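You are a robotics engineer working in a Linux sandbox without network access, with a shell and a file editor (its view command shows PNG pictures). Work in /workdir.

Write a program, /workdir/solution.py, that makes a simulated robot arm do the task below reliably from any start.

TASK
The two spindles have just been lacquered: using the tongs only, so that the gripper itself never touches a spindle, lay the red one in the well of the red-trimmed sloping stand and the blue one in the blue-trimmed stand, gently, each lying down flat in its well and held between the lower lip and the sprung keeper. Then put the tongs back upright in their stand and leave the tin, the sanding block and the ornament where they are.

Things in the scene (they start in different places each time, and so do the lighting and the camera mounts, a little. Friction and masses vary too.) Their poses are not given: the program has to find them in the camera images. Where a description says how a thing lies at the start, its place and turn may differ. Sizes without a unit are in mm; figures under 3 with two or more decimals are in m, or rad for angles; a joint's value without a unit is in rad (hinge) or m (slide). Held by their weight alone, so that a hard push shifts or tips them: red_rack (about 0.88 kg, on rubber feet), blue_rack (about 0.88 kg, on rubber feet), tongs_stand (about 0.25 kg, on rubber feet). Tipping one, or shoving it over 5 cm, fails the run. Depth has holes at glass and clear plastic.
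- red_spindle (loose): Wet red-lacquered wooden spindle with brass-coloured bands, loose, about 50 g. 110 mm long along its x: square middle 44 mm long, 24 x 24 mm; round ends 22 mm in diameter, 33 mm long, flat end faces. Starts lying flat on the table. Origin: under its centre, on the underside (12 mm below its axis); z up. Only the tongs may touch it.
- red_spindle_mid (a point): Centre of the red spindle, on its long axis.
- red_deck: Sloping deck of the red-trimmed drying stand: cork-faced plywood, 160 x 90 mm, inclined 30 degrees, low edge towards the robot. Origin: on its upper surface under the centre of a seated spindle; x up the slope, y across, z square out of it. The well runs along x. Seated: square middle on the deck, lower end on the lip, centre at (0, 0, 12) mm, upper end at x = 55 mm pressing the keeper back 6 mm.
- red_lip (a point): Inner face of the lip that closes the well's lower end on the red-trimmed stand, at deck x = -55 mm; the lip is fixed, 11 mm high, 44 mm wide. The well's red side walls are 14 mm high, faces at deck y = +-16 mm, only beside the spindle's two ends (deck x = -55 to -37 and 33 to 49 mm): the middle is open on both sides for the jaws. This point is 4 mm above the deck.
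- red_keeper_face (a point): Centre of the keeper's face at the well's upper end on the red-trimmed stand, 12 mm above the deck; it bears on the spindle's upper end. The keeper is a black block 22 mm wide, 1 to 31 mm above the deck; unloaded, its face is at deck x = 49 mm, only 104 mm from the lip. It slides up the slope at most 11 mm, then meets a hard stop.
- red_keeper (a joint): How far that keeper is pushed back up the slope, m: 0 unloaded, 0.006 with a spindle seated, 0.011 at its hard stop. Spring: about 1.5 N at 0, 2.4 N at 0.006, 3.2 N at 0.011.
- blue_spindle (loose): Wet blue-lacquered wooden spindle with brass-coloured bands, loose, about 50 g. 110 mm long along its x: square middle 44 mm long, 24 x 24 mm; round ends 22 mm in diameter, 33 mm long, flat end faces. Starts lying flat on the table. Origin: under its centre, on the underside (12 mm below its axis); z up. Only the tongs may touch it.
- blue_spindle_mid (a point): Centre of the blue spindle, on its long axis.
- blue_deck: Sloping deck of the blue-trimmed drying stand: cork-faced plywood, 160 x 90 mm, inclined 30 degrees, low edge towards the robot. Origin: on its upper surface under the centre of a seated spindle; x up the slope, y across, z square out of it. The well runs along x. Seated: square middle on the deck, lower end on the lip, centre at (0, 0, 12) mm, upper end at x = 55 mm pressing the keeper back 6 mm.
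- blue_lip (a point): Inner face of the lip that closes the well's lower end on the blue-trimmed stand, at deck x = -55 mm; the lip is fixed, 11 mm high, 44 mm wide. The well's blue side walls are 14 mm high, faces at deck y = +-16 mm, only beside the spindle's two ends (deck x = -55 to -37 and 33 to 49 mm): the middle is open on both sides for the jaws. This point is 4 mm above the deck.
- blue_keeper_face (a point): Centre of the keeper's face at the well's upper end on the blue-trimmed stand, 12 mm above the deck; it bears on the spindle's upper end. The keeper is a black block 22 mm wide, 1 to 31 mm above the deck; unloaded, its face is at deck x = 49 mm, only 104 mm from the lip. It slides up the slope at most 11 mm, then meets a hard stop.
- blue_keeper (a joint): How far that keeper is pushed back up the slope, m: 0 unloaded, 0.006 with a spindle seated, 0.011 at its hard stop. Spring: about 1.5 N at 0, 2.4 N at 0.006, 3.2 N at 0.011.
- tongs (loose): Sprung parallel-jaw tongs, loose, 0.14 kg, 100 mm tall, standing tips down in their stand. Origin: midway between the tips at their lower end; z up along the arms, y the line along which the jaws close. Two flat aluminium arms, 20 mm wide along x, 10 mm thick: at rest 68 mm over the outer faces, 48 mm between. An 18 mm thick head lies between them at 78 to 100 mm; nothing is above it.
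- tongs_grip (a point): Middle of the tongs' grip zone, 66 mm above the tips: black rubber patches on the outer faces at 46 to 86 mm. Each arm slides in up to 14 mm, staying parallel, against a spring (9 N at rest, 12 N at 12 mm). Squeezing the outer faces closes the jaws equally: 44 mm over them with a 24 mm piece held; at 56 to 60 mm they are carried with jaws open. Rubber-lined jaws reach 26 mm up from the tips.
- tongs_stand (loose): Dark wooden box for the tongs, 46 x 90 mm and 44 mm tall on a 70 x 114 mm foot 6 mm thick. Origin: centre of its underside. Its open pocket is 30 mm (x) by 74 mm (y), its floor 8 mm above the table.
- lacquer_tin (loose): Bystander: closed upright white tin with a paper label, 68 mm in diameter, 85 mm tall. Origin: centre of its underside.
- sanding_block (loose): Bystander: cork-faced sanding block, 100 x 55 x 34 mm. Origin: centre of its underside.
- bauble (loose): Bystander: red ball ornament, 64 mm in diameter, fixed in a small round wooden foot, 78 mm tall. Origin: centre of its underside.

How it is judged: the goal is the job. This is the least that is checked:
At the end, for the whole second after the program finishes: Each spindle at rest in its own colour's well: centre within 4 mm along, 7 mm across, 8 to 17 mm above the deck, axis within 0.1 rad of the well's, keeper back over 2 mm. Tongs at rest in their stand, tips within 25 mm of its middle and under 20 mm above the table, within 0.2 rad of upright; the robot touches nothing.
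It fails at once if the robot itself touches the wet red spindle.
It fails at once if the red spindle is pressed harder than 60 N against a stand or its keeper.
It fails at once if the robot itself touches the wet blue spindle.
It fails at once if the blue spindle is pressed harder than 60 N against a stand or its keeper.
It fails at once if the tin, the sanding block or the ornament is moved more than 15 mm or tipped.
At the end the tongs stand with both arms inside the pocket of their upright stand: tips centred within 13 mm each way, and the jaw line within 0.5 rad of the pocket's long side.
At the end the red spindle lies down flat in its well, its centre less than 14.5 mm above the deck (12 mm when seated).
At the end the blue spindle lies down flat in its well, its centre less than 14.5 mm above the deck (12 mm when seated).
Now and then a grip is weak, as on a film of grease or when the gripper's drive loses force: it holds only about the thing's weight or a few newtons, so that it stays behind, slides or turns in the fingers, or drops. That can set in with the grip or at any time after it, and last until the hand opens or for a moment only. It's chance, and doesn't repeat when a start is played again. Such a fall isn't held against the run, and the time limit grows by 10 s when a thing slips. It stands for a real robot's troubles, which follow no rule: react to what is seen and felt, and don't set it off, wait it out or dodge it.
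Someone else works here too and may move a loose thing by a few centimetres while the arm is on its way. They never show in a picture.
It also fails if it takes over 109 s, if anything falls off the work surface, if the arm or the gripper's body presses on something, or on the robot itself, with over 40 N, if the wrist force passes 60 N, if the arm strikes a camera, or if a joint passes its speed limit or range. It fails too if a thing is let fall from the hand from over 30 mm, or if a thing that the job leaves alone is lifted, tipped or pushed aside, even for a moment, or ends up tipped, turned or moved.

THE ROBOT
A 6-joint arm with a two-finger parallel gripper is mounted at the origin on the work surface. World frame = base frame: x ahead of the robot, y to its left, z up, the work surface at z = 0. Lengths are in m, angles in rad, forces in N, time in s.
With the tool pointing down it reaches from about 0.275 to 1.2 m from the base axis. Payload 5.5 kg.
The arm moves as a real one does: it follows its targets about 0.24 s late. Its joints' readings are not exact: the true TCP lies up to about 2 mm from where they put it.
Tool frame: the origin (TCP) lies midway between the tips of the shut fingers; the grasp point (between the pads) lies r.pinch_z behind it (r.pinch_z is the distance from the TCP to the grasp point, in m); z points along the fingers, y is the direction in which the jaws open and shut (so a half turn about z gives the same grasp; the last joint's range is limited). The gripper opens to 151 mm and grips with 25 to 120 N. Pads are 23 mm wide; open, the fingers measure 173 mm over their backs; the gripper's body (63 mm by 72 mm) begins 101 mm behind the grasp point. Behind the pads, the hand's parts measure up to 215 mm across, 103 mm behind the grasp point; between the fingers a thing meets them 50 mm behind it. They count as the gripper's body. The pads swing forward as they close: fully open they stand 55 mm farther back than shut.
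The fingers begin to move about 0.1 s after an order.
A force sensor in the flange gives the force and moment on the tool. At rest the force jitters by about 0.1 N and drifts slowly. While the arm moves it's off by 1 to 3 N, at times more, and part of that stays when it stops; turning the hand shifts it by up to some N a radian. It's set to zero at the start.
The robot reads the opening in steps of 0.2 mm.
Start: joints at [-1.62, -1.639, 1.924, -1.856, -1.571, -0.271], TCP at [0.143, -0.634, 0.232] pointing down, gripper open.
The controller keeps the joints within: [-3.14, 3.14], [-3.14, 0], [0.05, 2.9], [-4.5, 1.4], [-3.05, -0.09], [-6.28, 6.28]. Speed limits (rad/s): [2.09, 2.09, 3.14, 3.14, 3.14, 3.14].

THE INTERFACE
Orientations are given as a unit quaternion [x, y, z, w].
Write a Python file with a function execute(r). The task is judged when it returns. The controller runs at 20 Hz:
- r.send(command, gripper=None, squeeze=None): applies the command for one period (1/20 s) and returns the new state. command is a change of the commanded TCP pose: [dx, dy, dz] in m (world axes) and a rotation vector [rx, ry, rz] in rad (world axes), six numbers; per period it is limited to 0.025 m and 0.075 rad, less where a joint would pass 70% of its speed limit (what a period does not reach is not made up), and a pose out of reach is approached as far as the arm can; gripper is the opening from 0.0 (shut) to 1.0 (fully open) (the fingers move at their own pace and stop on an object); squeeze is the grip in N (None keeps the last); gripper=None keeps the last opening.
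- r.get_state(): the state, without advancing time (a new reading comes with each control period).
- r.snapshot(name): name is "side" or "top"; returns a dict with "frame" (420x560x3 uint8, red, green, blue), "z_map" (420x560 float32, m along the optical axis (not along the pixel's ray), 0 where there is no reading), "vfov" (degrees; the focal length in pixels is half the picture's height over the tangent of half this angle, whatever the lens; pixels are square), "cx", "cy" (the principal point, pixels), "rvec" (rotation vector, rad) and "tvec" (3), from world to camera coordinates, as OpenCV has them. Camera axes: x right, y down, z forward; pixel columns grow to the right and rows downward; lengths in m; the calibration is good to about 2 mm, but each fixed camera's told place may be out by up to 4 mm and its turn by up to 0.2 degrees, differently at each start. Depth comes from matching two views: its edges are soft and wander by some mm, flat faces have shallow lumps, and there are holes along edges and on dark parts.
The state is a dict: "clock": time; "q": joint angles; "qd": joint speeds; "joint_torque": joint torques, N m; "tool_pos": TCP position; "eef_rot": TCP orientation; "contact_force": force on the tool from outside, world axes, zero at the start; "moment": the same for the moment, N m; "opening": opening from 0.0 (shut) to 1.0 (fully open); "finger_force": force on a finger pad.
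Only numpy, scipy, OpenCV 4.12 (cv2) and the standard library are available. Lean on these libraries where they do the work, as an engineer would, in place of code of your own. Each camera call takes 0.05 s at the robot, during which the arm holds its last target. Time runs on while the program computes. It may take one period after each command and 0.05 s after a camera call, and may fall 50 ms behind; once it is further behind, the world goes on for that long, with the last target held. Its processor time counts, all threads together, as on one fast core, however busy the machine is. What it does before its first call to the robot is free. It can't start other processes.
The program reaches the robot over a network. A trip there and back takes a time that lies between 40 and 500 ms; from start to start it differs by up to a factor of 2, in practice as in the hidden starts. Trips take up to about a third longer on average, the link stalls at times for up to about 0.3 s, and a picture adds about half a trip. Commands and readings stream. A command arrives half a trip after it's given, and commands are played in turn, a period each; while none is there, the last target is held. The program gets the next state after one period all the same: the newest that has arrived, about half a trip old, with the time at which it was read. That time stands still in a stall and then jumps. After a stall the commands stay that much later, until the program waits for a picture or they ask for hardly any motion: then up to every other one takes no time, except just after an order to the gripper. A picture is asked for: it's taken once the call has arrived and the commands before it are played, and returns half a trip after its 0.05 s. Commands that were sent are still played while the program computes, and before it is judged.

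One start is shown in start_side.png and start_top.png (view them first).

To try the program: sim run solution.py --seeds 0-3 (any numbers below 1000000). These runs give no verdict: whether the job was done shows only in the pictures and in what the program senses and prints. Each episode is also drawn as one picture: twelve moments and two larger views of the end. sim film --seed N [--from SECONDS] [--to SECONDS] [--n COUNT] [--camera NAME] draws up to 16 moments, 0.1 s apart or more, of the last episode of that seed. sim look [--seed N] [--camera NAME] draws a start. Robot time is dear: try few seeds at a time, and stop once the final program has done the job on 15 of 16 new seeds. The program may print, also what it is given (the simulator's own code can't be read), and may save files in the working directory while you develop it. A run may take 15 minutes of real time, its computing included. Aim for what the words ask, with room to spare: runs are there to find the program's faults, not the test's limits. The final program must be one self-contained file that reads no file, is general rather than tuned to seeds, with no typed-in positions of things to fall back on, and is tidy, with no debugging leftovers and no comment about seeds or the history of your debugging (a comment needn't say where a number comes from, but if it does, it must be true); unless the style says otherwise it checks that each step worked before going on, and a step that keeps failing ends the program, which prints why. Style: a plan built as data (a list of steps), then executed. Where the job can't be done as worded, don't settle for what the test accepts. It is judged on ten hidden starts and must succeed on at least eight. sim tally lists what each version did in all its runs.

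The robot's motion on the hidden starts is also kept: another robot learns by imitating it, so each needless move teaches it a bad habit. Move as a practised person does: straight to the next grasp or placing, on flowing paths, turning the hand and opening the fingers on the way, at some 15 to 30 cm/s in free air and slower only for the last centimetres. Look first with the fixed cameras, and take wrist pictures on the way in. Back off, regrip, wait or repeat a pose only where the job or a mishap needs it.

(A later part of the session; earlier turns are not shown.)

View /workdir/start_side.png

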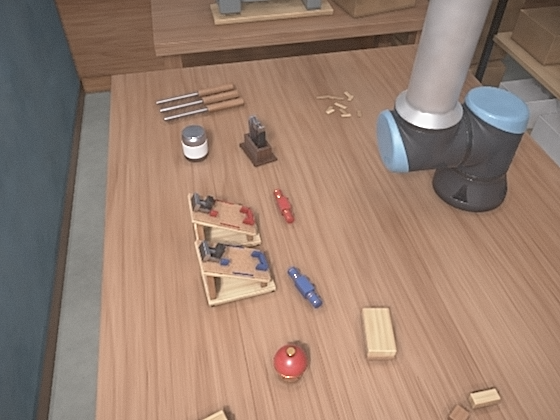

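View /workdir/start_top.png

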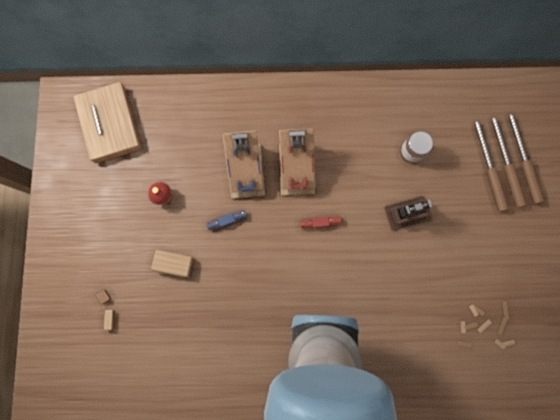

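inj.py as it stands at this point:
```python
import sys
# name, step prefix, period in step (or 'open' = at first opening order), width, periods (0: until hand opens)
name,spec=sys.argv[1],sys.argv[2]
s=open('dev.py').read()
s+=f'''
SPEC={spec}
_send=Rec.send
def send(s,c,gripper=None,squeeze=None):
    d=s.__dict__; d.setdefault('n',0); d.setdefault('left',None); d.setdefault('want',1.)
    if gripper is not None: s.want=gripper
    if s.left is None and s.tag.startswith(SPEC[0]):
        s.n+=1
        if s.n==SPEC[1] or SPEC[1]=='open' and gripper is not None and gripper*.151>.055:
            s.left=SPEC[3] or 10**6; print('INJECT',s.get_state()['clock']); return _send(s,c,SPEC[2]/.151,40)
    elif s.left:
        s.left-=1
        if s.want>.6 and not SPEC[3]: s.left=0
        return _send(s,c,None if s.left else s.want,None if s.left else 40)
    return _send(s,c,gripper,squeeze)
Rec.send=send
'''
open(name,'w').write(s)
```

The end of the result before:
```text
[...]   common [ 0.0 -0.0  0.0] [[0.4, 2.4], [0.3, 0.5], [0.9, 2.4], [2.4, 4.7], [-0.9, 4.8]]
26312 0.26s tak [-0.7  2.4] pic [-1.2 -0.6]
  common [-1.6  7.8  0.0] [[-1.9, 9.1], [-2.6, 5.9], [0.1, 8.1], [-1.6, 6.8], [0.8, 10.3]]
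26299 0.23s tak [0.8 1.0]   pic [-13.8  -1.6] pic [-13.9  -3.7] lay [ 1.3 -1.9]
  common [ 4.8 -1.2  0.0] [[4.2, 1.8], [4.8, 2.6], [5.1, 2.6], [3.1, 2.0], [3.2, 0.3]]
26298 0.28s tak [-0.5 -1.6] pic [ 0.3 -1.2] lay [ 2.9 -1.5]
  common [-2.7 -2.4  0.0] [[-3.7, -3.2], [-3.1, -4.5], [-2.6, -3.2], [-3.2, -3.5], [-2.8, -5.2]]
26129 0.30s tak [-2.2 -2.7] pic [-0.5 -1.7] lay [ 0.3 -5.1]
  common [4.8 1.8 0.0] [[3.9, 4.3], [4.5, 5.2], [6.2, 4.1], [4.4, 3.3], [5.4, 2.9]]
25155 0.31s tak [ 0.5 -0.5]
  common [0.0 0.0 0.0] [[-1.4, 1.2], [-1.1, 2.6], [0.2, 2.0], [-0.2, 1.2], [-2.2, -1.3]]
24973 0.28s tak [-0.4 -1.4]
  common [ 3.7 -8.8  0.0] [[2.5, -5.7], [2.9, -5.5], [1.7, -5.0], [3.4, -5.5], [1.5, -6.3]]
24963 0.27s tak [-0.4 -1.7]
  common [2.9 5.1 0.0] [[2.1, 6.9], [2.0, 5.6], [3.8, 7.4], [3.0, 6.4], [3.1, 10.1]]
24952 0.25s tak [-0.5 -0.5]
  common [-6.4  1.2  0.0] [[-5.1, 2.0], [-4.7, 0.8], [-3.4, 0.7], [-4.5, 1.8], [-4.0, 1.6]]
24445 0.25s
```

```bash
cd /workdir && cat > t23.py <<'E'
from devsol import *
import devsol,pickle,time,glob,io,contextlib
np.set_printoptions(suppress=True,precision=1,linewidth=200,floatmode='fixed')
class R:
    pinch_z=.018
    def get_state(s): return s.d['state']
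    def send(s,*a,**k): return s.d['state']
    def snapshot(s,n): return s.d
A=[]
for fn in sorted(glob.glob('data/run_2*.pkl'))[9:]:
    log,shots=pickle.load(open(fn,'rb'))
    if shots[-1]['name']!='top' or shots[-1]['tag'][:3] not in('wit','put'): continue
    r=R(); r.d=shots[0]; r.snapshot=lambda n:shots[n=='side']; j=Job(r)
    with contextlib.redirect_stdout(io.StringIO()): j.survey()
    t0,t1=View('top',shots[0]),View('top',shots[-1]); out=[]
    for c in COLOURS:
        sc=partial(empty_rack_scene,c); p=fit([t0],sc,locate(t0,sc,j.racks[c],DECK_HEIGHT,.025,[0])[0],rounds=15)
        def s2(eye,q): return rack_scene(eye,c,deck_pose(q),spindle_scene(c,deck_pose(q)@pose((0,q[3],RADIUS),q[4])),True)
        q=fit([t1],s2,np.r_[p,0,0],(MM,MM,.02,MM,.02),rounds=15); out.append('%s y %5.1f yaw %5.3f rackshift %s'%(c,q[3]*1e3,q[4],(q[:2]-p[:2])*1e3)); A.append(q[3]*1e3)
    print(fn[9:14],*out)
print(np.median(A),np.std(A))
E
OMP_NUM_THREADS=1 python3 t23.py
```

```text
25190 red y   0.6 yaw 0.002 rackshift [ 0.8 -0.5] blue y  -0.8 yaw -0.002 rackshift [0.5 0.1]
26129 red y   0.1 yaw 0.004 rackshift [0.1 0.6] blue y   1.2 yaw 0.003 rackshift [0.2 0.0]
26298 red y   0.9 yaw 0.024 rackshift [1.3 0.2] blue y   1.4 yaw 0.005 rackshift [1.9 0.2]
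26299 red y   0.6 yaw 0.005 rackshift [ 0.5 -0.6] blue y  -1.0 yaw -0.002 rackshift [0.6 0.0]
26312 red y  -2.5 yaw -0.006 rackshift [5.2 0.6] blue y   0.3 yaw -0.013 rackshift [ 0.4 -0.7]
26407 red y  -2.0 yaw -0.002 rackshift [0.7 0.1] blue y   1.0 yaw 0.000 rackshift [ 0.9 -0.0]
26408 red y   1.1 yaw -0.005 rackshift [0.8 1.1] blue y   1.2 yaw 0.000 rackshift [0.3 0.3]
26410 red y  -0.4 yaw -0.001 rackshift [ 0.8 -0.3] blue y  -0.2 yaw 0.002 rackshift [1.0 0.2]
26411 red y   0.6 yaw 0.019 rackshift [0.2 0.8] blue y   0.6 yaw 0.001 rackshift [ 0.7 -0.2]
26524 red y  -0.6 yaw 0.005 rackshift [0.2 0.9] blue y   0.1 yaw -0.009 rackshift [0.8 0.3]
26540 red y   0.3 yaw 0.002 rackshift [0.7 0.4] blue y   1.9 yaw -0.002 rackshift [0.9 0.6]
26545 red y  -0.9 yaw 0.004 rackshift [ 0.7 -0.2] blue y   0.5 yaw -0.005 rackshift [ 1.0 -0.3]
27768 red y  -0.9 yaw -0.008 rackshift [1.1 0.7] blue y   1.0 yaw -0.012 rackshift [0.5 0.1]
27769 red y   0.1 yaw -0.016 rackshift [ 0.8 -0.5] blue y   0.2 yaw -0.007 rackshift [ 0.5 -0.1]
27771 red y  -0.1 yaw 0.023 rackshift [0.4 2.0] blue y   2.7 yaw -0.000 rackshift [ 0.7 -0.3]
27783 red y   1.1 yaw 0.020 rackshift [0.8 0.2] blue y  -0.2 yaw 0.007 rackshift [1.0 1.1]
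28145 red y   2.4 yaw -0.007 rackshift [0.9 0.9] blue y  -0.9 yaw 0.005 rackshift [-0.2 -0.2]
28177 red y   1.1 yaw 0.018 rackshift [0.6 0.1] blue y  -0.2 yaw 0.001 rackshift [0.9 1.3]
28446 red y   0.3 yaw 0.010 rackshift [0.2 0.8] blue y   0.3 yaw 0.012 rackshift [0.5 0.4]
0.3156623206323339 1.0493472867891485
```

```bash
cd /workdir && python3 inj.py i1.py "('lay',12,.052,5)"; (sim run i1.py --seeds 19 > o1.txt 2>&1 & sim run dev.py --seeds 110 > o3.txt 2>&1; wait); cat o3.txt o1.txt | grep -v 'tint\|bite'
```

```text
seed 110: ran (37.67 s, 1.29 s of it while the program computed)
  peaks (forces smoothed over 0.04 s; joint_speed as a share of its limit): {'wrist_N': 10.88, 'joint_speed': 0.4}
  printed:
      0.0 s: find the things
      common [ 13.08 -13.31   0.  ] [[13.2, -13.4], [13.1, -9.9], [11.2, -10.3], [12.1, -10.5], [9.7, -17.0]]
      0.5 s: take the tongs
      look [-1.4  7.7 -7.7] [ -2.7 -10.7   0.    0.    0.    0.    0.    0. ] 4.22
      stand 1.0 0.18 [ 6.3 12.7  0. ] [0. 0. 0.]
      5.9 s: pick up the blue spindle
      look [-2.1  7.8 -7.6] [-0.7  0.1  0.   0.   0.   0.   0.   0. ] 8.71
      spindle 0.84 [-0.7 -0.4  0.5] [0.1 3.  0.5]
     10.2 s: lay the blue spindle in its well
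      look [-0.9  6.3 -6.3] [ 1.5  1.8  3.7 -0.5  6.   1.3 -0.2 10.6] 13.06
      rack [ 0.6 -2.1 -3.1]
      touch -6.7 0.7 [ 1.6  0.  27. ] 0.4
      landed True [-0.03  0.05 13.24] 4.0 [-2.63  0.58  4.66]
     17.0 s: pick up the red spindle
      look [-2.1  6.2 -6. ] [-1.2  0.4  3.7 -0.5  6.   0.   0.   0. ] 19.68
      spindle 0.9 [-2.1 -3.2 -4. ] [-1.2 -0.2 -4. ]
     21.3 s: lay the red spindle in its well
      look [-1.7  6.2 -6.1] [ 0.4 -0.1  4.4 -0.6  9.2 -1.7  0.1  1.7] 23.94
      rack [-0.1 -4.6  1.9]
      touch -6.2 0.7 [ 2.08 -0.   27.  ] 0.4
      landed True [ 0.6   0.18 13.63] 4.3 [-4.1   1.08  6.2 ]
     27.9 s: put the tongs back
      look [-2.1  7.2 -7.1] [-0.6 -1.4  5.1 -0.4 -1.3  0.   0.   0. ] 30.4
      stand 1.0 0.18 [-0.9 -1.3  0. ] [0. 0. 0.]
      seat blue [-0.5 -1.1 -8. ]
      seat red [ -1.   -0.7 -11.9]
     33.2 s: withdraw
      look [-1.7  7.  -6.9] [0.5 0.2 0.  0.  0.  0.  0.  0. ] 34.69
      holds 146
      tongs [-2.2  0.4 -2.8]
      head 0.97 [1.24 2.81]
    done
    saved data/run_28667_3640.pkl
seed 110 drawn, picture: /workdir/pics/film_58_110.png
1 run
seed 19: ran (67.24 s, 1.99 s of it while the program computed)
  peaks (forces smoothed over 0.04 s; joint_speed as a share of its limit): {'wrist_N': 11.13, 'joint_speed': 0.51}
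  printed:
      0.0 s: find the things
      common [ 4.25 -4.51  0.  ] [[3.1, -6.3], [2.7, -4.7], [2.7, -6.0], [3.2, -3.8], [2.3, -8.2]]
      0.6 s: take the tongs
      look [-4.1  2.3 -1.3] [-4.4 -2.   0.   0.   0.   0.   0.   0. ] 4.32
      stand 0.98 0.18 [-2.6  1.7  0. ] [0. 0. 0.]
      6.0 s: pick up the red spindle
      look [-3.3  2.4 -1.6] [ 0.7 -0.4  0.   0.   0.   0.   0.   0. ] 8.94
      spindle 0.88 [0.7 0.1 4.1] [0.7 0.1 4.1]
     10.5 s: lay the red spindle in its well
    INJECT 11.075
     11.4 s: the spindle has slipped out of the jaws
     11.9 s: measure the grip
      look [-4.6  2.  -0.9] [-1.1  1.   0.9 -0.2 30.3  0.   0.   0. ] 14.01
     14.0 s: put the tongs down to grip them anew
      look [-4.5  1.7 -0.7] [ 0.1  0.3  1.8 -0.1 28.8  0.   0.   0. ] 16.5
      stand 0.98 0.18 [-0.6 -1.5  0. ] [0. 0. 0.]
     19.2 s: find the things again
      holds 157
      stand 1.0 0.18 [-1.4 -0.6  0. ] [0. 0. 0.]
     23.2 s: take the tongs
      look [-4.2  2.3 -1.3] [ 0.2 -1.   0.   0.   0.   0.   0.   0. ] 26.74
      stand 0.99 0.18 [-0.2  1.6  0. ] [0. 0. 0.]
      holds 179
      tongs [ 1.3  0.1 23.9]
     28.4 s: pick up the red spindle
      look [-3.6  1.9 -1. ] [0.6 0.4 0.  0.  0.  0.  0.  0. ] 31.35
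      spindle 0.88 [ 1.  -0.1 10.2] [ 1.8  3.6 10.2]
     32.9 s: lay the red spindle in its well
      look [-3.1  1.4 -0.7] [ 0.6  0.5 -1.2  0.1 -4.6  2.   0.   1. ] 35.7
      rack [ 1.2 -0.6  1.1]
      touch -6.5 1.2 [ 1.3 -0.  27. ] 0.4
      landed True [ 0.2   0.16 13.44] 4.7 [-3.92  0.02  6.43]
     39.8 s: pick up the blue spindle
      look [-3.   2.1 -1.4] [ 0.  -0.9 -1.1  0.1 -4.6  0.   0.   0. ] 42.98
      spindle 0.7 [  1.8   1.4 -13.4] [  1.   -1.4 -13.4]
     44.6 s: lay the blue spindle in its well
      look [-1.8  1.4 -1. ] [ 1.3  0.6 -0.7 -0.4 -5.8  2.1 -0.3  3.7] 47.33
      rack [ 2.6 -0.5 -1.6]
      touch -6.0 0.7 [ 2.45  0.   27.  ] 0.45
      landed True [ 0.58  0.05 12.78] 4.5 [-2.98 -0.03  5.66]
     51.8 s: put the tongs back
     55.2 s: the tongs seem to have shifted in the fingers
     55.2 s: measure the grip
      look [-4.1  1.9 -1. ] [-2.3 -0.1  0.8 -1.2 10.1  0.   0.   0. ] 57.06
     57.1 s: put the tongs back
      look [-4.1  2.  -1. ] [-0.1 -0.1  0.6 -0.8  6.2  0.   0.   0. ] 59.11
      stand 0.98 0.18 [-0.  -0.7  0. ] [0. 0. 0.]
      seat blue [  0.4  -0.9 -14.5]
      seat red [  0.1  -1.7 -16.5]
     62.3 s: withdraw
      look [-4.3  1.8 -0.8] [-0.1  0.4  0.   0.   0.   0.   0.   0. ] 64.08
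      holds 153
      tongs [ 1.6 -0.6 23.1]
      head 0.97 [ 1.52 -0.03]
    done
    saved data/run_28690_3639.pkl
seed 19 drawn, picture: /workdir/pics/film_57_19.png
1 run
```

```bash
cd /workdir && cat > t24.py <<'E'
from devsol import *
import devsol,pickle,time,sys,io,contextlib,glob
np.set_printoptions(suppress=True,precision=1,linewidth=200)
class R:
    pinch_z=.018
    def get_state(s): return s.d['state']
    def send(s,*a,**k): return s.d['state']
    def snapshot(s,n): return s.d
def bm(view, scene_of, candidates, backdrop, margin=0.0):
    costs = mismatch(view, [scene_of(view.eye, p) for p in candidates], backdrop)
    if margin==25:
        i=np.argmin(costs[1:]+1e4*(norm((candidates[1:,3:5]-candidates[0,3:5])*[1,.05],axis=1)<1e-4))+1; OUT.append('%s %4.0f %-11s'%(tag,costs[0]-costs[i],candidates[i][3:5]*[1e3,1e2]))
        if costs[0]-costs[i]>10:
            c=Canvas(view,scene_of(view.eye,candidates[0])[4:-4],14)
            IM.append(cv2.resize(np.hstack([c.image,backdrop[c.window]]+[c.paint(scene_of(view.eye,candidates[k]),backdrop[c.window]) for k in (0,i)]).clip(0,255).astype(np.uint8)[...,::-1],(900,330),interpolation=cv2.INTER_CUBIC))
        return candidates[0]
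    costs[0]-=margin
    return candidates[np.argmin(costs)]
devsol.best_match=bm; IM=[]
for fn in sorted(glob.glob('data/run_2*.pkl'))[12:]:
    log,shots=pickle.load(open(fn,'rb')); OUT=[]
    r=R(); r.d=shots[0]; r.snapshot=lambda n:shots[n=='side']; j=Job(r)
    with contextlib.redirect_stdout(io.StringIO()):
        j.survey(); del r.snapshot
        for d in shots[2:]:
            tag=d['tag'][:3]
            if d['name']=='top' or tag not in('tak','pic','lay','put'): continue
            r.d=d; j.arm.state=d['state']; j.arm.target=j.arm.pose; j.has_tongs=tag!='tak'; j.load=('red' if 'red' in d['tag'] else 'blue') if tag=='lay' else None
            if tag=='tak': j.grip=np.zeros(3)
            if tag=='pic': j.bite=np.zeros(3)
            if j.has_tongs and d['state']['finger_force']<1: continue
            j.look(edge_on=tag=='pic')
    print(fn[9:14],*[o[:8] for o in OUT])
while len(IM)%2: IM.append(IM[0]*0)
cv2.imwrite('pics/t.png',np.vstack([np.hstack(IM[i:i+2]) for i in range(0,len(IM),2)][-5:]))
E
OMP_NUM_THREADS=1 python3 t24.py
```

View /workdir/pics/t.png

```text
26096 pic  -60 lay -144
26129 pic  -41 lay   43 put  -38 pic  -35 lay   -8 pic  -65 lay  -73 put  -27
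26298 pic  -58 lay -135 pic  -73 lay  -24 put   -6
26299 pic  -50 pic  -39 lay  -40 put    1 pic  -22 lay  -58 pic  -46 lay  -88 put    3
26312 pic  -40 pic  -25 lay  -96 pic  -64 lay  -58 put  -21
26320
26407 pic  -54 lay  -66 pic  -41 lay  -39 put  -28
26408 pic  -58 lay  -63 pic  -63 lay  -93 put  -29
26410 pic  -91 lay  -97 pic  -87 pic  -73 lay  -24 put  -19
26411 pic  -73 lay  -72 pic  -86 lay  -75 put   -4
26521 pic -115 lay    0 put  -23
26524 pic    4 lay  -42 pic  -47 lay  -22 put   12
26540 pic  -75 lay  -91 pic  -62 lay  -50 put  -16 put  -12
26545 pic  -58 lay -111 put   15 pic  -69 lay  -83 pic  -52 lay  -82 put   42 put   48
27416 pic -119 lay   45 put  -10 pic  -82 lay  -65 pic  -95 pic  -82 pic  -86 pic  -88 pic  -67
27424
27768 pic  -42 lay  -16 pic  -75 lay  -80 put  -24
27769 pic  -27 lay  -43 pic  -56 lay  -27 put    5
27771 pic  -52 lay  -51 pic  -30 lay -120 put  -37
27783 pic  -23 lay  -30 pic   -4 lay  -79 put  -33 put  -10 put   27 put  -28
28125 pic -113 lay   31 put  -17 pic  -92 lay  204
28145 pic  -23 lay  -14 pic  -77 lay  -66 put   10
28177 pic  -15 lay  -31 pic   -3 lay  -88 put  -33
28446 pic  -53 lay  -44 pic  -54 lay  -55 put  -11 put  -17 put   -4 put   39 put  -33
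28667 pic  -63 lay    4 pic  -49 lay  -79 put  -37
28690 pic  -61 put   -1 pic  -40 lay  -38 pic  -98 lay -109 put   44 put  -22
```

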